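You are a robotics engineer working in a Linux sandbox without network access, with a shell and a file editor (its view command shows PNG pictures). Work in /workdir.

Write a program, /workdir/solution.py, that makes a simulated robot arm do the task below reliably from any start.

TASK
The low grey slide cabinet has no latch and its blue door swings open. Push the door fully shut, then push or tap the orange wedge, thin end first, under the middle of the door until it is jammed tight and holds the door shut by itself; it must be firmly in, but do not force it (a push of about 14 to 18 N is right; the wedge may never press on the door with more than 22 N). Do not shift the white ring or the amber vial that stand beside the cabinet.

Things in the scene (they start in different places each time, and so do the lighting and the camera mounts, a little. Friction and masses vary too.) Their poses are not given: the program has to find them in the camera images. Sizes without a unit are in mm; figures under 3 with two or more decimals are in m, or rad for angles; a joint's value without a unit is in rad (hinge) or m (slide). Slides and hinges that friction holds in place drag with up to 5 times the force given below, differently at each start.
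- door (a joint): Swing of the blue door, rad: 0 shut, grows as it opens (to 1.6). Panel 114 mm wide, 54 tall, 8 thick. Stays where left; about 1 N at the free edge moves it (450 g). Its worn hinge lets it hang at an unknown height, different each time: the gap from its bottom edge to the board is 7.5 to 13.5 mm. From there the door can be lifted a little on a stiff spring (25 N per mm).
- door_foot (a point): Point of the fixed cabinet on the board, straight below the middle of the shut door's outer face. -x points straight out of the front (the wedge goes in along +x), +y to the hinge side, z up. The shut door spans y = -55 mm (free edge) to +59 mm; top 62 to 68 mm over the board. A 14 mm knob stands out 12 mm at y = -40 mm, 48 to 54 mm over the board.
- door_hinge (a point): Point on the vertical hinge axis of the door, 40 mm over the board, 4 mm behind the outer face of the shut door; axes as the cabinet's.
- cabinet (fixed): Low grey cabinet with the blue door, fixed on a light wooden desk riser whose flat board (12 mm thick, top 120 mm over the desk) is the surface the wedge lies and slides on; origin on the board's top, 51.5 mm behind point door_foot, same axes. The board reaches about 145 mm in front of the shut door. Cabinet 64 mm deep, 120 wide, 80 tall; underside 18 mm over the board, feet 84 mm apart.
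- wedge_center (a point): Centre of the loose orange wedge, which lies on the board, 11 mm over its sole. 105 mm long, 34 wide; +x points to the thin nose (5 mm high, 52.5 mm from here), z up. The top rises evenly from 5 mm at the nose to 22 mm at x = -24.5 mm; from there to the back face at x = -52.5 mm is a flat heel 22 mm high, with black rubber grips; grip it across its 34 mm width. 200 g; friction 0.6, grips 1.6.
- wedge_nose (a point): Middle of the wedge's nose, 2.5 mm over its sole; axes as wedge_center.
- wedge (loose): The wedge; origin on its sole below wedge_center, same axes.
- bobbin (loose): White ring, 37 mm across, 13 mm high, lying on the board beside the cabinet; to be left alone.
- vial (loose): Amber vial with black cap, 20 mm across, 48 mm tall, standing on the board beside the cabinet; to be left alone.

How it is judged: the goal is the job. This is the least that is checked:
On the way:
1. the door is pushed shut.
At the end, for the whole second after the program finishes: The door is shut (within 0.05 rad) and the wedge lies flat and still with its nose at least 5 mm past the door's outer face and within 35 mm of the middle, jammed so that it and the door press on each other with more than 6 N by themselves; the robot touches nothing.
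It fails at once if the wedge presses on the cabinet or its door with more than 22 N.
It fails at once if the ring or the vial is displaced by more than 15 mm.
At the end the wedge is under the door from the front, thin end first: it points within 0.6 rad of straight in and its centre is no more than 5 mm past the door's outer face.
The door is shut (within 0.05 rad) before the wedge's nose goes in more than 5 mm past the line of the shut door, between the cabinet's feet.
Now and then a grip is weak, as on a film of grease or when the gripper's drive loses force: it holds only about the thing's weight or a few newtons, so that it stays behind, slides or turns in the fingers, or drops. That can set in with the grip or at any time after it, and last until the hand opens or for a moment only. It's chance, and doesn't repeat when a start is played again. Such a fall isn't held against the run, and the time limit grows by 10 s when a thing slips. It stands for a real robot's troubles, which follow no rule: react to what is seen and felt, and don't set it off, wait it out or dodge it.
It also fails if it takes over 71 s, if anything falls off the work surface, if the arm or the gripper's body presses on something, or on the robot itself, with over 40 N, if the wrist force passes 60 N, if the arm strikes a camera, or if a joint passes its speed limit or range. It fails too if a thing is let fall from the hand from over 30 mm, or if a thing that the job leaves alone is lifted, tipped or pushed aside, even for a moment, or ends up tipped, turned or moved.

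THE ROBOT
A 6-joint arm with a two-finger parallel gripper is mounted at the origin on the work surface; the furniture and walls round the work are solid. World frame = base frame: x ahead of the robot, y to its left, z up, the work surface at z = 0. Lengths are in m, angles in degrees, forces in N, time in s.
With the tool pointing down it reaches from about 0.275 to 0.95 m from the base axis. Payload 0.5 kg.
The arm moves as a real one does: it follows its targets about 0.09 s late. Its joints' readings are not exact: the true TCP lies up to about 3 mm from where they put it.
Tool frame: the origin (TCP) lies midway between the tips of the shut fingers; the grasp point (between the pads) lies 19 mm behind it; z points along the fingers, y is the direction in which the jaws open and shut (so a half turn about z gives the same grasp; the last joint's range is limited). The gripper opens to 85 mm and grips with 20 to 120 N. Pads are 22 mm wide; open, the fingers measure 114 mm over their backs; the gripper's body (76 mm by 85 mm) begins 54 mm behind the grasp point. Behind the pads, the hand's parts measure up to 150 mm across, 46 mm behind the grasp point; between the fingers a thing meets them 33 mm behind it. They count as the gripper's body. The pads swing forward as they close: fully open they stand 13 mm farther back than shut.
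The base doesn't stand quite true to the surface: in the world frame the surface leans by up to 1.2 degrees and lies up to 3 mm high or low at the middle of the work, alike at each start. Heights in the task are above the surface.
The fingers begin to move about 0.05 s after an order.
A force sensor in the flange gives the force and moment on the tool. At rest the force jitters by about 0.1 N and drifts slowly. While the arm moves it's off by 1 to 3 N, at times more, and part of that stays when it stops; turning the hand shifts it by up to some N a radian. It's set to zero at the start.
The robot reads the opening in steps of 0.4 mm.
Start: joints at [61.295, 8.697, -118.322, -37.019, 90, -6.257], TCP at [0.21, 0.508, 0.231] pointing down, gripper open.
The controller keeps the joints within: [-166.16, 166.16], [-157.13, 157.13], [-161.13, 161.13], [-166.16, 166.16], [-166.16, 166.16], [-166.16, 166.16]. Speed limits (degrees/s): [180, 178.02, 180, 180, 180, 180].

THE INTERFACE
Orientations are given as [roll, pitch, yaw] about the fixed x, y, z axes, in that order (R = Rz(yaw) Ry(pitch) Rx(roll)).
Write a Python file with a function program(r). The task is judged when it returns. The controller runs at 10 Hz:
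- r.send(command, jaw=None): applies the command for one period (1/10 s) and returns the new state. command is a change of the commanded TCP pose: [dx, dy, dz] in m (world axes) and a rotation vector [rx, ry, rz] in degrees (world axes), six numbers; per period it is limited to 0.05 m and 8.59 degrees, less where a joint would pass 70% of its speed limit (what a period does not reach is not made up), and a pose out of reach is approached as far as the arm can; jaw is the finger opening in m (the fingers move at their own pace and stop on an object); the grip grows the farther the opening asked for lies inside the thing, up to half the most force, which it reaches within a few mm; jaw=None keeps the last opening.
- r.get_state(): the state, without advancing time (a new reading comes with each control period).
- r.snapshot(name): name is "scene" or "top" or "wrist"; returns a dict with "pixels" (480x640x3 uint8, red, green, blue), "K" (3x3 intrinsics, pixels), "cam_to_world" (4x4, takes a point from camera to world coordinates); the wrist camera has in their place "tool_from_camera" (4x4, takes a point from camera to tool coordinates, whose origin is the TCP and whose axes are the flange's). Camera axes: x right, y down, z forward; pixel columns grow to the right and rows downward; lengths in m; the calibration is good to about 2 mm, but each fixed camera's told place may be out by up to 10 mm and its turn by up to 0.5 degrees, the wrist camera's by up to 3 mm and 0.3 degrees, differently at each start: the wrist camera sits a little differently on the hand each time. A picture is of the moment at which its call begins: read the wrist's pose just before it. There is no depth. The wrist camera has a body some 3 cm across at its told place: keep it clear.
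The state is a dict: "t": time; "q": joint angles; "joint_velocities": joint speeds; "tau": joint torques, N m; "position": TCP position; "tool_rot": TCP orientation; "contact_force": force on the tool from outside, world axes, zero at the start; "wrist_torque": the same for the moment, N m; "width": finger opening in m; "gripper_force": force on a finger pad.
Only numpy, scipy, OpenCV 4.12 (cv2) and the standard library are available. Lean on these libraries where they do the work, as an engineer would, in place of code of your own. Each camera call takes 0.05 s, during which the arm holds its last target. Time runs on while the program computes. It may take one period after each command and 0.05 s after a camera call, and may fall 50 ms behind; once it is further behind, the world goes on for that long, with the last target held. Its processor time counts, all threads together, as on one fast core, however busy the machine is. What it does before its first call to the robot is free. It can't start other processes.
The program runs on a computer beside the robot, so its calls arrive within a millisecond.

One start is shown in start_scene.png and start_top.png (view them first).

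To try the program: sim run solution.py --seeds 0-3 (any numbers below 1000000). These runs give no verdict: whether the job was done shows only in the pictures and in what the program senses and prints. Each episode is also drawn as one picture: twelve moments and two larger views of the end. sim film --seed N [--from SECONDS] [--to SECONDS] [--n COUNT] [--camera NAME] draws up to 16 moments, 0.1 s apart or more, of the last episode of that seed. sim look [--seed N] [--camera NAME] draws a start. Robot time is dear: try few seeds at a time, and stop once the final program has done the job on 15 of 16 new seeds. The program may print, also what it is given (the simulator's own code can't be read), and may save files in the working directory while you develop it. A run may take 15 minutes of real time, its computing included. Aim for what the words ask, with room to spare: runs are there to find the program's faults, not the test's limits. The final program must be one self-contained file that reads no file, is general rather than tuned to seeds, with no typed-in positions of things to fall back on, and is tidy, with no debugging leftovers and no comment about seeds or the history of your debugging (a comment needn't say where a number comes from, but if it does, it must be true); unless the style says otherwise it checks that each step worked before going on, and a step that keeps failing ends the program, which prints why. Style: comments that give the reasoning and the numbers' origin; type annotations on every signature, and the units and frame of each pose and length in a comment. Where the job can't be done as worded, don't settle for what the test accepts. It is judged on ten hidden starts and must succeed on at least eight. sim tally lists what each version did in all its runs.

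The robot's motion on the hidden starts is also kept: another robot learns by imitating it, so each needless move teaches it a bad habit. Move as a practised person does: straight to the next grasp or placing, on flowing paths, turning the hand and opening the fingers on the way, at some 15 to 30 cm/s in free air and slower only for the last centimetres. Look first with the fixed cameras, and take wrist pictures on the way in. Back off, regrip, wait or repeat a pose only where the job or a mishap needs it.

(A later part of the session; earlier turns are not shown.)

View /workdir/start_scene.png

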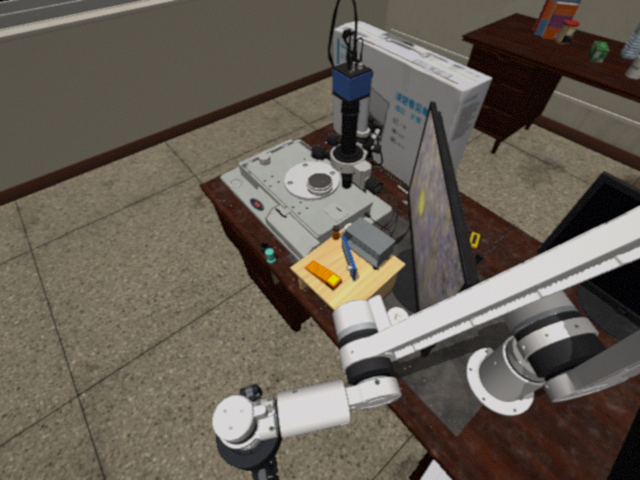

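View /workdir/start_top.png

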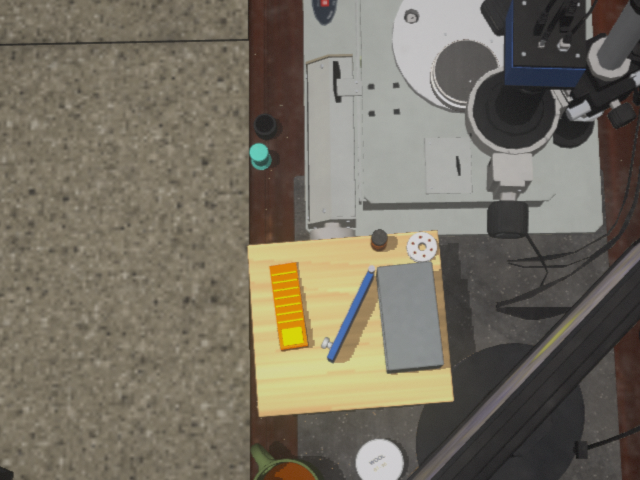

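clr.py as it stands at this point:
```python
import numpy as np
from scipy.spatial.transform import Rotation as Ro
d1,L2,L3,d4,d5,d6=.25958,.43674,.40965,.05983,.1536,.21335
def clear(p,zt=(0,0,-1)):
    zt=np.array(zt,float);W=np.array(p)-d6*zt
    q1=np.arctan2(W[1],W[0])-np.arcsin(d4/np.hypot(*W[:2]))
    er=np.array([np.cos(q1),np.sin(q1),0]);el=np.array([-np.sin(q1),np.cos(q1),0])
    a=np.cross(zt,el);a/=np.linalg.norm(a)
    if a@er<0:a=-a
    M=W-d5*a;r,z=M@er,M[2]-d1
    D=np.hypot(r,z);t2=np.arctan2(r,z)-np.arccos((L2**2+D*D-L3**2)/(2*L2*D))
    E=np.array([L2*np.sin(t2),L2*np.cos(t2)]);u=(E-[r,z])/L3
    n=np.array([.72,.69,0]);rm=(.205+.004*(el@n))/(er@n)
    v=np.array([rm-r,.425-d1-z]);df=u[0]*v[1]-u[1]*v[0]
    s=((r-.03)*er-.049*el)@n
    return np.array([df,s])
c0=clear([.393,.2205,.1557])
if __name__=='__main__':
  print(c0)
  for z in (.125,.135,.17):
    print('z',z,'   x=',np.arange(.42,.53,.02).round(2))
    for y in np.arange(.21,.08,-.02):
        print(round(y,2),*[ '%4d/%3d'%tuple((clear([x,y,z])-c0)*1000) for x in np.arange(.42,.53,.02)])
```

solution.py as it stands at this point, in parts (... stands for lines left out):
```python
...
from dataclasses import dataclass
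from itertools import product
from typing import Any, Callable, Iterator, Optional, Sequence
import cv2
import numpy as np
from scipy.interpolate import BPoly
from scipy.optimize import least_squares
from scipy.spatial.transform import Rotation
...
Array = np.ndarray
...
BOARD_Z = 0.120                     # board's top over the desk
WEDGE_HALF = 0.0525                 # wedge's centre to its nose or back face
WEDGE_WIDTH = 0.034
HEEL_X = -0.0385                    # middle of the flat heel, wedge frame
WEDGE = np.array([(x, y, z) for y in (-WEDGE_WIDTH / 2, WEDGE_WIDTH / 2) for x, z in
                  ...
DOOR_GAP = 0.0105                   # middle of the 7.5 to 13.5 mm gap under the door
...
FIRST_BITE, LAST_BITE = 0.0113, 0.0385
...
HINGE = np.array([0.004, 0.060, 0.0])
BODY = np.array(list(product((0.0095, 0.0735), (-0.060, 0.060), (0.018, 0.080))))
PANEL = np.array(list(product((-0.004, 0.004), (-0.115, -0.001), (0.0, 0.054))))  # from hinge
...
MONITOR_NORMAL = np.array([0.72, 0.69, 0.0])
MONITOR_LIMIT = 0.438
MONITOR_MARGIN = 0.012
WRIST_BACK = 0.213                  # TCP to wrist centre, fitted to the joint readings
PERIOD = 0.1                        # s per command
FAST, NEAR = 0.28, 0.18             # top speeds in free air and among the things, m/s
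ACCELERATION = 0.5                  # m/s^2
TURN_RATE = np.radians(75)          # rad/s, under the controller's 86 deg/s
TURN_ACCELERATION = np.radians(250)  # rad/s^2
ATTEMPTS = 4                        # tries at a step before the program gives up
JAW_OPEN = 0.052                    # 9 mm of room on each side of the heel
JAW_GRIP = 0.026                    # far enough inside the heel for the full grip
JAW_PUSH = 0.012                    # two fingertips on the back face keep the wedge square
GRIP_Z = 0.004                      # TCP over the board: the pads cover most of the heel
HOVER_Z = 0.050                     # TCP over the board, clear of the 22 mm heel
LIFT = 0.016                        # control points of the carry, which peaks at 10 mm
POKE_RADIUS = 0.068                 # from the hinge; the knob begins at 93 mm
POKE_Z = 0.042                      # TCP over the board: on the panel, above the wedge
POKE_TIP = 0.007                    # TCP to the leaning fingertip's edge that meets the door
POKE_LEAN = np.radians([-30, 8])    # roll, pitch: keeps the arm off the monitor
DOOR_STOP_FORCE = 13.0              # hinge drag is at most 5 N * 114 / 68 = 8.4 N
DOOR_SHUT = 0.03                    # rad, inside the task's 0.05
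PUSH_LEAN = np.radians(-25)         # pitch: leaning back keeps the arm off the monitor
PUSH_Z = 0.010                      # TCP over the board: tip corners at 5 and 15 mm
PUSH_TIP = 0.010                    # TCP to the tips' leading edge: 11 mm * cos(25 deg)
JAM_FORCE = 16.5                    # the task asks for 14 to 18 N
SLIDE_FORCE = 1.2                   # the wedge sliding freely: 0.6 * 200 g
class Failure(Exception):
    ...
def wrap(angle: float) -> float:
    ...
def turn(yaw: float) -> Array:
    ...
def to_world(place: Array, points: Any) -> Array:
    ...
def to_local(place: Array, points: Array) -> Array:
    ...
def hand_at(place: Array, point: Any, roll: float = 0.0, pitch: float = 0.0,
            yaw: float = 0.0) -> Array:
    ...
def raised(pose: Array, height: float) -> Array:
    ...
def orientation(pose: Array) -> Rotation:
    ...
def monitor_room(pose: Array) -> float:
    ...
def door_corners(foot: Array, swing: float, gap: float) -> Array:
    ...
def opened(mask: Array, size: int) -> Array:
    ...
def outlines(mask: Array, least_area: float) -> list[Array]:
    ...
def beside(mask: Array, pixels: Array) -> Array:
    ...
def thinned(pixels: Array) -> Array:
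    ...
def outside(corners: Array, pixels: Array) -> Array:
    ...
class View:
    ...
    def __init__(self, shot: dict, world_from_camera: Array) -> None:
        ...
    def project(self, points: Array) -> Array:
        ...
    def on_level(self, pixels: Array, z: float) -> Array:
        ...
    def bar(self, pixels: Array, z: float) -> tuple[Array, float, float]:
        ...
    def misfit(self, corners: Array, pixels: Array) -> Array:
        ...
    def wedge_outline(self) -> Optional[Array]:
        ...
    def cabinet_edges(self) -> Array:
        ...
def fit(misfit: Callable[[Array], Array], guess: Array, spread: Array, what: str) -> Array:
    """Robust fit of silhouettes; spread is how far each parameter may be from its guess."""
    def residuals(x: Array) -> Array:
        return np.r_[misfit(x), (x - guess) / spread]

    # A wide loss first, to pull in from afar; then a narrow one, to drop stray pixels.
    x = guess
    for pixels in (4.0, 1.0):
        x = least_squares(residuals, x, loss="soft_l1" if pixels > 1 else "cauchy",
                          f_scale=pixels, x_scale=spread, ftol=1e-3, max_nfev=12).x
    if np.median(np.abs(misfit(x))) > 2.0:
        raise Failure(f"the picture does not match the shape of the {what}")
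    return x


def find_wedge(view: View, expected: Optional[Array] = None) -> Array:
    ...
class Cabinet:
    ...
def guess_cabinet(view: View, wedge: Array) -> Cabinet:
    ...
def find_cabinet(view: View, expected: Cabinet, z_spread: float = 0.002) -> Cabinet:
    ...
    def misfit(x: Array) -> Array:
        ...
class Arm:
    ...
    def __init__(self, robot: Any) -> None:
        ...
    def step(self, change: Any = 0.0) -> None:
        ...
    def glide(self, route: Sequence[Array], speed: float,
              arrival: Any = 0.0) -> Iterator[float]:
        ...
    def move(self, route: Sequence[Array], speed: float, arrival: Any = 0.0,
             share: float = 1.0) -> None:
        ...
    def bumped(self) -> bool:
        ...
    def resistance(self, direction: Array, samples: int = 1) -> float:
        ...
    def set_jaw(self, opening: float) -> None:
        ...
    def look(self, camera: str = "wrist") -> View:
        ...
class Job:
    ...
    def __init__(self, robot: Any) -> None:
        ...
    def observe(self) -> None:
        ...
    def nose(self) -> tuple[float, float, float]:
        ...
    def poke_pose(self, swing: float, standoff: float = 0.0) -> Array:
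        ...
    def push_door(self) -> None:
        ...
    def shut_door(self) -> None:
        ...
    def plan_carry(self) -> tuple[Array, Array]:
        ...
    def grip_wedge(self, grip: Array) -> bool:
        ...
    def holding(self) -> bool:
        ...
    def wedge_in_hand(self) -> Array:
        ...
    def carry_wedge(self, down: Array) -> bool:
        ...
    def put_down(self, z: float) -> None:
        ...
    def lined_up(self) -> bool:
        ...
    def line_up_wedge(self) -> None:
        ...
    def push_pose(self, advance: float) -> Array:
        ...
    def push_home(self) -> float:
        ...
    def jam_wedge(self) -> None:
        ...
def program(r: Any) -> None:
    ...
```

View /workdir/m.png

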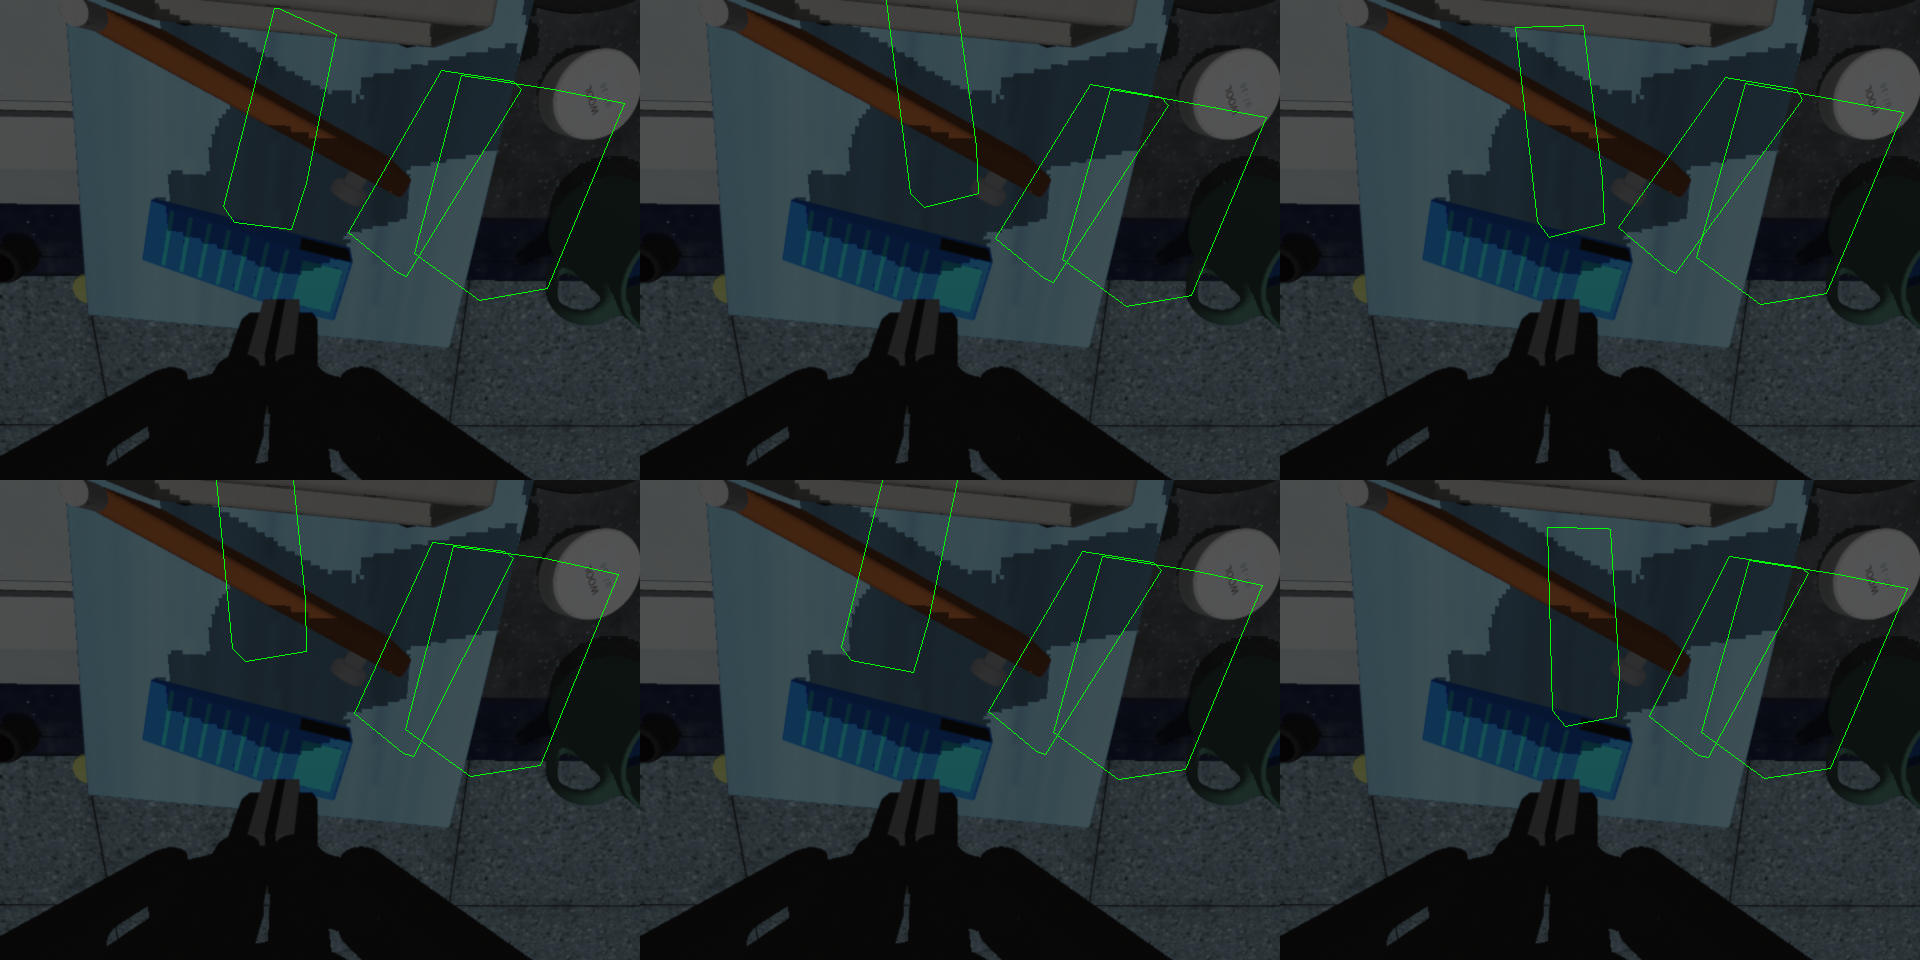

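```bash
cd /workdir; python3 - <<'E'
s=open('solution.py').read()
a=s.index('    def residuals(x: Array) -> Array:');b=s.index('    if np.median(np.abs(misfit(x)))')
s=s[:a]+'''    def residuals(x: Array, scale: float) -> Array:
        # Only the pixels' errors are levelled off; the pull towards the guess is not.
        return np.r_[np.arctan(misfit(x) / scale) * scale, (x - guess) / spread]

    # A wide scale first, to pull in from afar; then a narrow one, to drop stray pixels.
    x = guess
    for pixels in (8.0, 1.5):
        x = least_squares(residuals, x, args=(pixels,), x_scale=spread, ftol=1e-3, max_nfev=12).x
'''+s[b:]
s=s.replace('[-30, 8]','[-30, 10]')
open('solution.py','w').write(s)
E
OMP_NUM_THREADS=1 python3 t3.py | head -24
cat > wrap.txt <<'E'

import pickle as _p, os as _o, sys as _s, time as _t
class _Rec:
    def __init__(s,r): s.r=r;s.log=[];s.shots=[];s.fits=[]
    def get_state(s): return s.r.get_state()
    def send(s,c,jaw=None):
        st=s.r.send(c,jaw);f=_s._getframe(1);names=[]
        while f and len(names)<6: names.append(f.f_code.co_name);f=f.f_back
        nm=[n for n in names if n not in('step','glide','move')][0]
        s.log.append(dict(st,cmd=np.array(c),jaw=jaw,who=nm));return st
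    def snapshot(s,n):
        st=s.r.get_state();sh=s.r.snapshot(n);s.shots.append((n,st,sh));return sh
_prog=program;_fit=fit;_R=[None]
def fit(m,g,sp,what):
    t=_t.process_time();x=_fit(m,g,sp,what);R=_R[0];R.fits.append((len(R.shots)-1,what,x.copy(),g.copy(),np.median(abs(m(x))),_t.process_time()-t));return x
def program(r):
    R=_R[0]=_Rec(r)
    try:
        _prog(R)
        if 'extra' in globals(): extra(R)
    finally:
        k=len([f for f in _o.listdir('d') if f.startswith('run')])
        _p.dump((R.log,R.shots,R.fits),open(f'd/run_{k}.pkl','wb'));print('log',k)
E
cat > dev.sh <<'E'
cat solution.py wrap.txt $2 > dev.py; sim run dev.py --seeds $1
E
cat > an.py <<'E'
import pickle,sys,numpy as np,cv2,solution as S
from scipy.spatial.transform import Rotation as Ro
from clr import clear,c0
np.set_printoptions(suppress=True,linewidth=200)
def load(k): return pickle.load(open(f'd/run_{k}.pkl','rb'))
def view(n,st,sh):
    if n!='wrist': return S.View(sh,np.array(sh['cam_to_world']))
    T=np.eye(4);T[:3,:3]=Ro.from_euler('xyz',st['tool_rot'],degrees=True).as_matrix();T[:3,3]=st['position'];return S.View(sh,T@sh['tool_from_camera'])
def room(s): return (clear(s['position'],Ro.from_euler('xyz',s['tool_rot'],degrees=True).apply([0,0,1]))-c0)*1000
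if __name__=='__main__':
    log,shots,fits=load(sys.argv[1]);foot=[f for f in fits if f[1]=='cabinet'][-1][2][:4];R=S.turn(foot[3])
    for i,w,x,g,e,t in fits: print(i,round(shots[i][1]['t'],2),w,x.round(4),round(e,2),round(t,3))
    prev=log[0]
    if len(sys.argv)>2:
      for s in log:
        if sys.argv[2]=='all' or s['who'] in sys.argv[2]: print('%5.2f %-11s'%(s['t'],s['who'][:11]),(S.to_local(foot,s['position'])*1000).round(1),'c%5.1f'%(np.linalg.norm(s['cmd'][:3])*1000),(s['tool_rot']+[180,0,0]).round(0)%360,'F',(s['contact_force']@R).round(1),'w%.1f g%.0f'%(s['width']*1000,s['gripper_force']),room(s).round())
    out=[]
    for i,(n,st,sh) in enumerate(shots):
        v=view(n,st,sh);im=sh['pixels'][:,:,::-1].copy()
        for j,w,x,*_ in fits:
            if j==i:
                for P in ([S.to_world(x,S.WEDGE)] if w=='wedge' else [S.door_corners(x[:4],x[4],x[5]),S.to_world(x[:4],S.BODY)]):
                    cv2.polylines(im,[cv2.convexHull((v.project(P)*8).astype(np.int32))],True,(0,0,255),1,cv2.LINE_AA,3)
        cv2.putText(im,'%d t=%.1f'%(i,st['t']),(5,25),0,.8,(255,0,255),2);out.append(im)
    while len(out)%3: out.append(out[0]*0)
    cv2.imwrite('m.png',np.vstack([np.hstack(out[i:i+3]) for i in range(0,len(out),3)]))
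E
sh dev.sh 0; python3 an.py 0 all
```

View /workdir/m.png

```text
0 0.084 [ 0.514  0.172  0.12  -0.256] [ 0.486  0.075  0.12  -1.652] 0.4 0.0 -0.106 0.03 0.043 0.065
1 0.082 [ 0.462  0.21   0.12  -0.003] [ 0.449  0.109  0.12  -1.495] 0.36 0.0 -0.106 0.012 0.028 0.051
2 0.071 [ 0.499  0.17   0.12  -0.081] [ 0.469  0.077  0.12  -1.703] 0.44 0.0 -0.106 0.013 0.035 0.056
3 0.067 [0.479 0.162 0.12  0.206] [ 0.437  0.061  0.12  -1.602] 0.42 6.0 -0.146 0.005 0.006 0.016
4 0.072 [ 0.5    0.191  0.12  -0.177] [ 0.45   0.094  0.12  -1.549] 0.51 0.0 -0.106 0.031 0.022 0.045
5 0.105 [0.486 0.175 0.12  0.115] [ 0.467  0.058  0.12  -1.617] 0.31 4.0 -0.121 0.014 0.015 0.037
6 0.075 [ 0.514  0.173  0.12  -0.174] [ 0.478  0.072  0.12  -1.607] 0.3 0.0 -0.106 0.029 0.032 0.054
7 0.116 [ 0.507  0.183  0.12  -0.018] [ 0.476  0.066  0.12  -1.686] 0.4 0.0 -0.106 0.026 0.031 0.053
8 0.082 [ 0.481  0.206  0.12  -0.087] [ 0.46   0.093  0.12  -1.524] 0.42 0.0 -0.106 0.025 0.027 0.05
9 0.061 [0.507 0.187 0.12  0.164] [ 0.492  0.08   0.12  -1.471] 0.45 0.0 -0.106 0.025 0.036 0.06
10 0.065 [ 0.49   0.181  0.12  -0.214] [ 0.433  0.085  0.12  -1.71 ] 0.39 0.0 -0.106 0.019 0.016 0.036
11 0.069 [0.514 0.187 0.12  0.065] [ 0.487  0.068  0.12  -1.597] 0.45 0.0 -0.106 0.031 0.035 0.057
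12 0.067 [0.482 0.201 0.12  0.107] [ 0.454  0.102  0.12  -1.686] 0.51 0.0 -0.106 0.018 0.04 0.061
13 0.072 [0.542 0.203 0.12  0.06 ] [ 0.487  0.105  0.12  -1.679] 0.27 0.0 -0.106 0.063 0.066 0.088
14 0.065 [0.517 0.188 0.12  0.233] [ 0.477  0.085  0.12  -1.473] 0.43 0.0 -0.106 0.031 0.029 0.053
15 0.083 [0.52  0.212 0.12  0.074] [ 0.48   0.094  0.12  -1.673] 0.3 0.0 -0.106 0.053 0.053 0.074
16 0.071 [ 0.492  0.168  0.12  -0.113] [ 0.463  0.064  0.12  -1.564] 0.29 2.0 -0.116 0.013 0.014 0.035
17 0.087 [ 0.486  0.169  0.12  -0.042] [ 0.466  0.071  0.12  -1.587] 0.41 6.0 -0.116 0.017 0.012 0.043
18 0.101 [ 0.517  0.221  0.12  -0.248] [ 0.468  0.112  0.12  -1.652] 0.35 0.0 -0.106 0.067 0.055 0.077
19 0.096 [0.462 0.196 0.12  0.176] [ 0.457  0.104  0.12  -1.549] 0.29 6.0 -0.106 0.017 0.019 0.057
20 0.092 [ 0.489  0.167  0.12  -0.055] [ 0.448  0.068  0.12  -1.588] 0.27 4.0 -0.131 0.013 0.013 0.028
21 0.094 [0.503 0.199 0.12  0.11 ] [ 0.453  0.1    0.12  -1.523] 0.28 0.0 -0.106 0.031 0.026 0.049
22 0.092 [ 0.475  0.181  0.12  -0.1  ] [ 0.45  0.07  0.12 -1.51] 0.27 4.0 -0.136 0.014 0.013 0.026
23 0.093 [ 0.523  0.188  0.12  -0.027] [ 0.484  0.084  0.12  -1.691] 0.43 0.0 -0.106 0.041 0.05 0.071
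seed 0: ran (16.35 s)
  peaks (forces smoothed over 0.04 s; joint_speed as a share of its limit): {'wrist_N': 28.54, 'joint_speed': 0.17}
  printed:
    The wedge slipped or bumped; setting it down to look again.
    The wedge slipped or bumped; setting it down to look again.
    The wedge slipped or bumped; setting it down to look again.
    The wedge slipped or bumped; setting it down to look again.
    Stopped: the wedge could not be lined up before the door.
    log 0
seed 0 drawn, picture: /workdir/pics/film_29_0.png
1 run
0 0.0 wedge [ 0.5137  0.1717  0.12   -0.2561] 0.25 0.012
0 0.0 cabinet [ 0.486   0.0754  0.12   -1.652   0.3966  0.0102] 0.48 0.028
1 2.05 wedge [ 0.503   0.1673  0.1232 -0.2566] 0.43 0.02
1 2.05 cabinet [ 0.4744  0.0695  0.1312 -1.6345  0.4286  0.0053] 0.74 0.06
2 5.0 wedge [ 0.5026  0.1692  0.1227 -0.2515] 0.5 0.02
2 5.0 cabinet [ 0.4752  0.0715  0.1299 -1.6364  0.014   0.0046] 0.74 0.12
4 7.5 wedge [ 0.5027  0.1686  0.1229 -0.2446] 0.38 0.016
6 10.0 wedge [ 0.5028  0.1686  0.123  -0.2434] 0.35 0.02
8 12.5 wedge [ 0.503   0.1683  0.1228 -0.2379] 0.31 0.016
10 15.0 wedge [ 0.5033  0.1679  0.1228 -0.2331] 0.41 0.016
 0.15 shut_door   [-418.  -293.5  100.7] c  2.7 [ 0.  0. 68.] F [-0.3 -0.2 -0.1] w79.7 g0 [102. 135.]
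 0.25 shut_door   [-416.7 -291.1  100.9] c  7.6 [ 0.  0. 67.] F [-0.5 -0.4 -0.5] w66.2 g0 [102. 135.]
 0.35 shut_door   [-412.  -284.3  103. ] c 11.9 [359.   0.  65.] F [-2.6 -0.4  0.8] w51.7 g0 [103. 134.]
 0.45 shut_door   [-403.3 -274.6  105.2] c 15.5 [358.   1.  63.] F [-0.6  0.3  0.7] w36.0 g0 [103. 132.]
 0.55 shut_door   [-392.2 -262.4  107.4] c 18.6 [357.   1.  60.] F [-0.8 -0.1 -1.8] w20.4 g0 [103. 129.]
 0.65 shut_door   [-379.5 -248.3  109.6] c 21.1 [356.   1.  57.] F [-1.7 -0.2 -0.1] w4.7 g0 [103. 127.]
 0.75 shut_door   [-365.1 -232.5  111.6] c 23.1 [354.   2.  53.] F [ 1.1 -1.1  0.8] w0.0 g0 [104. 125.]
 0.85 shut_door   [-349.2 -215.6  113.3] c 24.7 [352.   2.  49.] F [ 1.5  1.6 -0.1] w0.0 g0 [105. 123.]
 0.95 shut_door   [-331.8 -197.9  114.3] c 25.8 [351.   3.  45.] F [ 1.6  0.8 -1.3] w0.0 g0 [106. 122.]
 1.05 shut_door   [-312.6 -180.4  113.5] c 26.5 [349.   4.  40.] F [ 0.3  1.9 -0.1] w0.0 g0 [107. 120.]
 1.15 shut_door   [-292.5 -162.8  112.1] c 26.8 [347.   5.  36.] F [ 0.7  2.9 -1.1] w0.0 g0 [108. 120.]
 1.25 shut_door   [-273.3 -144.4  113. ] c 26.8 [345.   5.  32.] F [ 1.1  2.  -0.8] w0.0 g0 [110. 120.]
 1.35 shut_door   [-254.1 -126.   113.8] c 26.6 [343.   5.  27.] F [ 0.3  2.1 -2.5] w0.0 g0 [112. 120.]
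 1.45 shut_door   [-234.6 -108.5  112. ] c 26.0 [342.   6.  23.] F [ 3.2  2.9 -0.9] w0.0 g0 [114. 121.]
 1.55 shut_door   [-215.2  -91.7  108.9] c 25.2 [340.   7.  19.] F [ 1.1  3.  -0.6] w0.0 g0 [115. 123.]
 1.65 shut_door   [-196.2  -75.9  105.2] c 24.3 [338.   7.  16.] F [1.1 3.8 0.2] w0.0 g0 [116. 124.]
 1.75 shut_door   [-177.8  -61.2  100.9] c 23.1 [337.   8.  12.] F [ 1.5  3.6 -1.6] w0.0 g0 [117. 125.]
 1.85 shut_door   [-160.2  -47.6   95.9] c 21.8 [336.   8.   9.] F [ 2.9  4.8 -1.7] w0.0 g0 [117. 126.]
 1.95 shut_door   [-143.3  -35.4   90.3] c 20.4 [335.   8.   6.] F [ 2.9  5.6 -1.7] w0.0 g0 [116. 127.]
 2.05 shut_door   [-127.5  -24.6   84.2] c 18.9 [334.   9.   4.] F [ 3.3  5.4 -0.9] w0.0 g0 [115. 126.]
 2.20 push_door   [-111.3  -14.    76.5] c 18.7 [333.   9.   1.] F [ 3.2  2.1 -0.8] w0.0 g0 [114. 126.]
 2.30 push_door   [-98.4  -6.2  70.4] c 17.8 [332.   9.   0.] F [ 2.3  3.7 -0.2] w0.0 g0 [112. 125.]
 2.40 push_door   [-84.5   2.   63.1] c 16.2 [331.   9. 358.] F [ 3.9  4.  -2.3] w0.0 g0 [109. 122.]
 2.50 push_door   [-71.6   8.3  56.9] c 13.9 [331.   9. 357.] F [ 4.   4.  -1.3] w0.0 g0 [105. 118.]
 2.60 push_door   [-59.3   9.4  50.2] c 10.9 [330.  10. 357.] F [ 4.9  3.9 -1.6] w0.0 g0 [100. 112.]
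 2.70 push_door   [-49.5   8.6  45.4] c  7.4 [330.  10. 356.] F [ 3.5  4.2 -2.2] w0.0 g0 [ 95. 105.]
 2.80 push_door   [-42.1   6.5  41.5] c  7.8 [330.  10. 356.] F [ 4.   5.1 -2.5] w0.0 g0 [90. 99.]
 2.90 push_door   [-35.1   3.6  40.4] c  8.2 [330.  10. 356.] F [ 2.6  5.6 -1.7] w-0.0 g1 [86. 91.]
 3.00 push_door   [-28.2   0.3  41.7] c  7.6 [330.  10. 356.] F [ 3.4  5.3 -2.9] w-0.0 g1 [81. 83.]
 3.10 push_door   [-21.8  -3.3  43.1] c  6.1 [330.  10. 356.] F [ 1.2  6.2 -2.3] w-0.0 g1 [76. 75.]
 3.20 push_door   [-16.7  -6.   44. ] c  4.2 [330.  10. 356.] F [ 2.6  5.4 -2.2] w-0.0 g1 [73. 69.]
 3.30 push_door   [-13.2  -7.7  44.3] c  2.1 [330.  10. 356.] F [ 2.2  5.8 -2.2] w-0.0 g1 [70. 65.]
 3.40 push_door   [-11.3  -8.2  44.3] c  1.2 [330.  10. 356.] F [ 2.2  5.6 -1.5] w-0.0 g1 [69. 64.]
 3.50 push_door   [-10.1  -8.3  44.1] c  1.2 [330.  10. 356.] F [ 1.2  5.  -0.8] w-0.0 g1 [68. 63.]
 3.60 push_door   [-9.  -8.3 44. ] c  1.2 [330.  10. 356.] F [ 0.1  4.1 -0.6] w-0.0 g2 [68. 62.]
 3.70 push_door   [-8.4 -8.3 44.1] c  1.2 [330.  10. 356.] F [-2.8  4.1 -0.3] w-0.0 g3 [67. 61.]
 3.80 push_door   [-7.8 -8.3 44.1] c  1.2 [330.  10. 356.] F [-5.3  4.  -0.3] w-0.0 g5 [67. 60.]
 3.90 push_door   [-7.3 -8.3 44.2] c  1.2 [330.  10. 357.] F [-7.3  3.7 -0.4] w-0.0 g6 [67. 60.]
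 4.00 push_door   [-6.8 -8.3 44.2] c  1.2 [330.  10. 357.] F [-10.4   2.7  -0. ] w-0.0 g7 [66. 59.]
 4.10 shut_door   [-7.  -8.3 44.3] c  3.0 [331.  10. 357.] F [-8.6  4.9 -1.4] w-0.0 g6 [66. 58.]
 4.20 shut_door   [-9.  -8.5 45.1] c  7.5 [331.   9. 356.] F [ 0.5  6.8 -3.3] w-0.0 g2 [66. 57.]
 4.30 shut_door   [-14.3 -10.   46.3] c 10.3 [333.   9. 355.] F [ 5.2  4.6 -1.4] w-0.0 g0 [65. 55.]
 4.40 shut_door   [-24.  -10.5  49. ] c 11.8 [336.   8. 354.] F [ 4.4  3.2 -1.1] w-0.0 g0 [64. 52.]
 4.50 shut_door   [-35.1 -11.   51.5] c 12.1 [340.   7. 353.] F [ 4.9  4.5 -1.6] w-0.0 g0 [63. 48.]
 4.60 shut_door   [-46.5 -11.7  53. ] c 11.6 [343.   5. 351.] F [ 4.3  5.  -0.8] w5.8 g0 [60. 44.]
 4.70 shut_door   [-57.2 -12.3  53.4] c 10.7 [346.   4. 350.] F [ 5.9  4.  -0.1] w20.7 g0 [56. 39.]
 4.80 shut_door   [-66.9 -12.8  52.4] c  9.7 [349.   3. 349.] F [ 5.4  4.1 -0.9] w35.7 g0 [51. 34.]
 4.90 shut_door   [-75.2 -13.2  50.3] c  8.7 [352.   2. 348.] F [ 5.7  5.  -0.1] w50.6 g0 [45. 30.]
 5.00 shut_door   [-82.8 -13.3  48.7] c  8.0 [354.   1. 347.] F [5.7 4.9 0.1] w52.1 g0 [40. 26.]
 5.15 grip_wedge  [-90.  -14.1  43.8] c  7.3 [357.   1. 346.] F [ 5.8  2.9 -0.8] w52.1 g0 [34. 23.]
 5.25 grip_wedge  [-95.  -13.9  39.6] c  6.9 [358.   0. 346.] F [6.9 4.4 0.6] w52.1 g0 [30. 22.]
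 5.35 grip_wedge  [-98.6 -14.5  33.3] c  7.6 [359.   0. 346.] F [4.8 4.7 1.4] w52.1 g0 [26. 21.]
 5.45 grip_wedge  [-101.   -14.8   26. ] c  8.5 [359.   0. 345.] F [5.  4.1 0.8] w52.1 g0 [23. 20.]
 5.55 grip_wedge  [-102.5  -14.9   17.6] c  8.7 [  0.   0. 345.] F [4.5 4.4 1.7] w52.1 g0 [20. 20.]
 5.65 grip_wedge  [-103.5  -15.3    9. ] c  7.1 [  0.   0. 345.] F [5.  3.8 0.9] w52.1 g0 [18. 20.]
 5.75 grip_wedge  [-104.6  -16.     1.3] c  3.1 [  0.   0. 345.] F [5.3 4.7 0.2] w52.1 g0 [17. 20.]
 5.85 set_jaw     [-105.4  -16.6   -2.3] c  0.0 [  0.   0. 345.] F [ 5.   4.7 -0.4] w46.2 g0 [17. 21.]
 5.95 set_jaw     [-106.6  -16.4   -2. ] c  0.0 [  0.   0. 346.] F [ 7.8 -2.8 14. ] w32.8 g61 [17. 21.]
 6.05 set_jaw     [-106.6  -16.4   -2. ] c  0.0 [  0.   0. 346.] F [11.3 -7.7 20.4] w32.8 g61 [17. 21.]
 6.20 carry_wedge [-106.6  -16.3   -2. ] c  0.4 [  0.   0. 346.] F [11.  -7.5 20.4] w32.8 g61 [17. 21.]
 6.30 put_down    [-106.6  -16.3   -2. ] c  0.2 [  0.   0. 346.] F [11.1 -7.6 20.1] w32.8 g61 [17. 21.]
 6.40 put_down    [-106.6  -16.3   -2. ] c  0.0 [  0.   0. 345.] F [11.2 -7.5 20. ] w32.8 g61 [17. 21.]
 6.50 put_down    [-106.6  -16.3   -2. ] c  1.5 [  0.   0. 345.] F [10.2 -6.4 19.3] w32.8 g61 [17. 21.]
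 6.60 set_jaw     [-106.7  -16.4   -2.3] c  0.0 [  0.   0. 345.] F [5.1 4.9 0.5] w38.6 g0 [17. 21.]
 6.70 set_jaw     [-106.7  -16.4   -2.7] c  0.0 [  0.   0. 345.] F [4.7 4.8 0.2] w51.7 g0 [17. 21.]
 6.80 set_jaw     [-106.7  -16.5   -3. ] c  0.0 [  0.   0. 345.] F [4.8 4.2 0.3] w52.1 g0 [17. 21.]
 6.90 line_up_wed [-106.9  -16.6   -3. ] c  2.6 [  0.   0. 345.] F [5.  4.  0.5] w52.1 g0 [17. 21.]
 7.00 line_up_wed [-106.4  -18.4   -3.2] c  6.7 [  0.   0. 345.] F [ 4.6  4.5 -0.8] w52.1 g0 [17. 21.]
 7.10 line_up_wed [-105.7  -20.4    2.2] c  9.2 [  0.   0. 345.] F [ 4.4  4.4 -0.5] w52.1 g0 [18. 20.]
 7.20 line_up_wed [-106.2  -19.    13.9] c 10.0 [  0.   0. 345.] F [ 4.7  4.  -0.4] w52.1 g0 [20. 20.]
 7.30 line_up_wed [-106.7  -17.5   25.9] c  9.2 [  0.   0. 345.] F [ 5.2  4.5 -0.6] w52.1 g0 [23. 21.]
 7.40 line_up_wed [-106.8  -17.    35.3] c  6.7 [  0.   0. 345.] F [4.8 4.3 0.7] w52.1 g0 [26. 21.]
 7.50 line_up_wed [-107.   -16.6   41.7] c  2.6 [  0.   0. 345.] F [4.8 4.5 0.4] w52.1 g0 [29. 21.]
 7.65 grip_wedge  [-106.9  -16.7   43.7] c  0.3 [  0.   0. 345.] F [ 4.8  4.5 -0.5] w52.1 g0 [29. 21.]
 7.75 grip_wedge  [-106.9  -16.5   43.7] c  5.2 [  0.   0. 345.] F [ 4.7  3.9 -0.6] w52.1 g0 [29. 21.]
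 7.85 grip_wedge  [-107.9  -13.7   41.7] c  8.6 [  0. 359. 346.] F [4.8 5.1 1.3] w52.1 g0 [29. 22.]
 7.95 grip_wedge  [-107.7  -14.2   31.4] c 10.4 [  0. 359. 346.] F [4.4 4.1 1.2] w52.1 g0 [26. 22.]
 8.05 grip_wedge  [-107.2  -15.8   18.7] c 10.3 [  0.   0. 346.] F [ 4.2  4.2 -0.7] w52.1 g0 [22. 22.]
 8.15 grip_wedge  [-107.1  -16.2    8.2] c  7.9 [  0.   0. 346.] F [5.4 3.7 0.1] w52.1 g0 [20. 22.]
 8.25 grip_wedge  [-106.9  -16.7    0.4] c  3.2 [  0.   0. 346.] F [5.5 4.6 0.1] w52.1 g0 [18. 22.]
 8.35 set_jaw     [-106.8  -17.1   -2.7] c  0.0 [  0.   0. 346.] F [5.4 4.2 0.6] w46.2 g0 [17. 21.]
 8.45 set_jaw     [-106.8  -16.7   -2.3] c  0.0 [  0.   0. 346.] F [6.2 0.6 8.7] w32.8 g61 [17. 21.]
 8.55 set_jaw     [-106.9  -16.6   -2.3] c  0.0 [  0.   0. 346.] F [ 7.5 -6.5 15.7] w32.8 g62 [17. 21.]
 8.70 carry_wedge [-106.9  -16.6   -2.3] c  0.4 [  0.   0. 346.] F [ 7.4 -6.1 15.8] w32.8 g62 [17. 21.]
 8.80 put_down    [-106.9  -16.6   -2.3] c  0.2 [  0.   0. 346.] F [ 7.6 -6.2 16. ] w32.8 g62 [17. 21.]
 8.90 put_down    [-106.9  -16.6   -2.3] c  0.0 [  0.   0. 346.] F [ 7.5 -6.5 15.7] w32.8 g62 [17. 21.]
 9.00 put_down    [-106.9  -16.6   -2.3] c  1.5 [  0.   0. 346.] F [ 7.5 -6.4 15.7] w32.8 g62 [17. 21.]
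 9.10 set_jaw     [-106.8  -16.6   -2.5] c  0.0 [  0.   0. 346.] F [4.8 4.5 0.4] w38.6 g0 [17. 21.]
 9.20 set_jaw     [-106.8  -16.5   -2.5] c  0.0 [  0.   0. 346.] F [4.9 4.4 0.2] w51.7 g0 [17. 21.]
 9.30 set_jaw     [-106.8  -16.5   -2.6] c  0.0 [  0.   0. 346.] F [5.  4.6 0.4] w52.1 g0 [17. 21.]
 9.40 line_up_wed [-106.8  -16.5   -2.7] c  2.6 [  0.   0. 346.] F [5.  4.6 0.3] w52.1 g0 [17. 21.]
 9.50 line_up_wed [-105.8  -18.2   -2.8] c  6.7 [  0.   0. 346.] F [ 4.8  4.3 -1. ] w52.1 g0 [17. 21.]
 9.60 line_up_wed [-104.9  -20.3    2.4] c  9.2 [  0.   0. 346.] F [5.7 5.4 0.1] w52.1 g0 [17. 20.]
 9.70 line_up_wed [-105.1  -19.3   13.8] c 10.0 [  0.   0. 346.] F [ 4.7  4.6 -0.8] w52.1 g0 [20. 20.]
 9.80 line_up_wed [-105.6  -17.6   25.9] c  9.2 [  0.   0. 346.] F [4.5 4.6 0. ] w52.1 g0 [23. 20.]
 9.90 line_up_wed [-105.8  -17.    35.4] c  6.7 [  0.   0. 346.] F [ 4.4  3.7 -0.5] w52.1 g0 [26. 20.]
10.00 line_up_wed [-105.9  -16.6   41.8] c  2.6 [  0.   0. 346.] F [ 4.4  4.4 -0.5] w52.1 g0 [28. 20.]
10.15 grip_wedge  [-105.9  -16.6   43.9] c  0.3 [  0.   0. 346.] F [ 4.4  4.6 -0.6] w52.1 g0 [29. 21.]
10.25 grip_wedge  [-105.9  -16.5   43.8] c  5.2 [  0.   0. 346.] F [ 4.7  3.6 -0. ] w52.1 g0 [29. 21.]
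10.35 grip_wedge  [-106.9  -13.5   41.7] c  8.6 [  0. 359. 346.] F [5.7 4.5 0.6] w52.1 g0 [29. 22.]
10.45 grip_wedge  [-106.8  -13.7   31.5] c 10.4 [  0. 359. 346.] F [3.9 4.2 0. ] w52.1 g0 [26. 22.]
10.55 grip_wedge  [-106.3  -15.3   18.8] c 10.3 [  0.   0. 346.] F [4.9 5.  0.8] w52.1 g0 [22. 21.]
10.65 grip_wedge  [-106.2  -15.6    8.3] c  7.9 [  0.   0. 346.] F [5.4 5.1 0.9] w52.1 g0 [20. 21.]
10.75 grip_wedge  [-106.   -16.2    0.5] c  3.2 [  0.   0. 346.] F [5.5 4.  0.3] w52.1 g0 [18. 21.]
10.85 set_jaw     [-105.9  -16.5   -2.6] c  0.0 [  0.   0. 346.] F [ 4.9  4.3 -0.2] w46.2 g0 [17. 21.]
10.95 set_jaw     [-106.4  -16.2   -2.2] c  0.0 [  0.   0. 346.] F [ 7.  -6.1 16.2] w32.8 g61 [17. 21.]
11.05 set_jaw     [-106.4  -16.2   -2.2] c  0.0 [  0.   0. 346.] F [  8.  -11.7  23.1] w32.8 g61 [17. 21.]
11.20 carry_wedge [-106.4  -16.2   -2.2] c  0.4 [  0.   0. 346.] F [  8.  -11.6  23.2] w32.8 g61 [17. 21.]
11.30 put_down    [-106.4  -16.2   -2.2] c  0.2 [  0.   0. 346.] F [  8.  -11.6  23.2] w32.8 g61 [17. 21.]
11.40 put_down    [-106.4  -16.2   -2.2] c  0.0 [  0.   0. 346.] F [  8.2 -11.9  23.6] w32.8 g61 [17. 21.]
11.50 put_down    [-106.4  -16.2   -2.2] c  1.5 [  0.   0. 346.] F [  7.9 -11.9  23. ] w32.8 g61 [17. 21.]
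11.60 set_jaw     [-106.2  -16.2   -2.4] c  0.0 [  0.   0. 346.] F [4.9 4.8 0.4] w38.6 g0 [17. 21.]
11.70 set_jaw     [-106.2  -16.    -2.4] c  0.0 [  0.   0. 346.] F [ 5.   4.4 -0.1] w51.7 g0 [17. 21.]
11.80 set_jaw     [-106.2  -16.1   -2.5] c  0.0 [  0.   0. 346.] F [4.7 4.8 0.3] w52.1 g0 [17. 21.]
11.90 line_up_wed [-106.2  -16.1   -2.5] c  2.6 [  0.   0. 346.] F [ 4.9  4.8 -0.2] w52.1 g0 [17. 21.]
12.00 line_up_wed [-105.6  -17.9   -2.8] c  6.7 [  0.   0. 346.] F [ 5.3  4.8 -1.2] w52.1 g0 [17. 21.]
12.10 line_up_wed [-104.8  -20.1    2.5] c  9.2 [  0.   0. 346.] F [ 5.1  4.2 -1.7] w52.1 g0 [17. 20.]
12.20 line_up_wed [-105.1  -19.1   13.9] c 10.0 [  0.   0. 346.] F [5.6 4.6 0.6] w52.1 g0 [20. 20.]
12.30 line_up_wed [-105.6  -17.5   25.9] c  9.2 [  0.   0. 346.] F [ 4.5  4.1 -0.7] w52.1 g0 [23. 20.]
12.40 line_up_wed [-105.8  -16.9   35.5] c  6.7 [  0.   0. 346.] F [ 4.5  3.5 -0.9] w52.1 g0 [26. 20.]
12.50 line_up_wed [-105.9  -16.4   41.9] c  2.6 [  0.   0. 346.] F [4.2 4.7 0.1] w52.1 g0 [28. 20.]
12.65 grip_wedge  [-105.9  -16.5   43.9] c  0.3 [  0.   0. 346.] F [ 4.6  4.6 -0.4] w52.1 g0 [29. 21.]
12.75 grip_wedge  [-105.9  -16.3   43.9] c  5.2 [  0.   0. 346.] F [5.  3.6 0. ] w52.1 g0 [29. 21.]
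12.85 grip_wedge  [-106.9  -13.4   41.7] c  8.7 [  0. 359. 346.] F [4.9 3.9 1.3] w52.1 g0 [29. 22.]
12.95 grip_wedge  [-106.8  -13.7   31.4] c 10.5 [  0. 359. 346.] F [5.6 4.5 1.2] w52.1 g0 [26. 22.]
13.05 grip_wedge  [-106.3  -15.2   18.8] c 10.3 [  0.   0. 346.] F [5.3 4.6 0.4] w52.1 g0 [22. 21.]
13.15 grip_wedge  [-106.   -15.4    8.3] c  8.0 [  0.   0. 346.] F [ 5.1  5.4 -0.1] w52.1 g0 [20. 21.]
13.25 grip_wedge  [-105.7  -16.     0.5] c  3.2 [  0.   0. 346.] F [ 4.7  4.4 -0.3] w52.1 g0 [18. 21.]
13.35 set_jaw     [-105.5  -16.4   -2.7] c  0.0 [  0.   0. 346.] F [4.8 4.4 0.2] w46.2 g0 [17. 21.]
13.45 set_jaw     [-105.9  -16.    -2.3] c  0.0 [  0.   0. 346.] F [ 4.9 -6.4 16. ] w32.8 g61 [17. 21.]
13.55 set_jaw     [-105.9  -15.9   -2.3] c  0.0 [  0.   0. 346.] F [  6.6 -11.7  22.1] w32.8 g61 [17. 21.]
13.70 carry_wedge [-105.9  -15.9   -2.3] c  0.4 [  0.   0. 346.] F [  6.5 -11.6  22.1] w32.8 g61 [17. 21.]
13.80 put_down    [-105.9  -15.9   -2.3] c  0.2 [  0.   0. 346.] F [  6.7 -12.   22.2] w32.8 g61 [17. 21.]
13.90 put_down    [-105.9  -15.9   -2.3] c  0.0 [  0.   0. 346.] F [  6.7 -11.8  22.3] w32.8 g61 [17. 21.]
14.00 put_down    [-105.9  -15.9   -2.3] c  1.5 [  0.   0. 346.] F [  6.5 -11.6  22.1] w32.8 g61 [17. 21.]
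14.10 set_jaw     [-105.6  -15.9   -2.5] c  0.0 [  0.   0. 346.] F [4.7 4.3 1.1] w38.6 g0 [17. 21.]
14.20 set_jaw     [-105.6  -15.8   -2.5] c  0.0 [  0.   0. 346.] F [4.6 4.3 0.2] w51.7 g0 [17. 21.]
14.30 set_jaw     [-105.6  -15.8   -2.6] c  0.0 [  0.   0. 346.] F [4.6 4.3 0.3] w52.1 g0 [17. 21.]
14.40 line_up_wed [-105.6  -15.8   -2.7] c  2.6 [  0.   0. 346.] F [ 5.   4.4 -0.1] w52.1 g0 [17. 21.]
14.50 line_up_wed [-105.   -17.7   -2.9] c  6.7 [  0.   0. 346.] F [ 4.1  4.6 -0.3] w52.1 g0 [17. 20.]
14.60 line_up_wed [-104.3  -19.9    2.4] c  9.2 [  0.   0. 346.] F [ 4.4  4.3 -0.9] w52.1 g0 [17. 19.]
14.70 line_up_wed [-104.6  -18.9   13.7] c 10.0 [  0.   0. 346.] F [ 4.9  4.5 -1. ] w52.1 g0 [19. 19.]
14.80 line_up_wed [-105.1  -17.3   25.8] c  9.2 [  0.   0. 346.] F [5.1 4.3 0.4] w52.1 g0 [23. 20.]
14.90 line_up_wed [-105.3  -16.7   35.3] c  6.7 [  0.   0. 346.] F [ 5.4  3.7 -0.6] w52.1 g0 [26. 20.]
15.00 line_up_wed [-105.5  -16.3   41.7] c  2.6 [  0.   0. 346.] F [ 5.2  4.  -0.4] w52.1 g0 [28. 20.]
```

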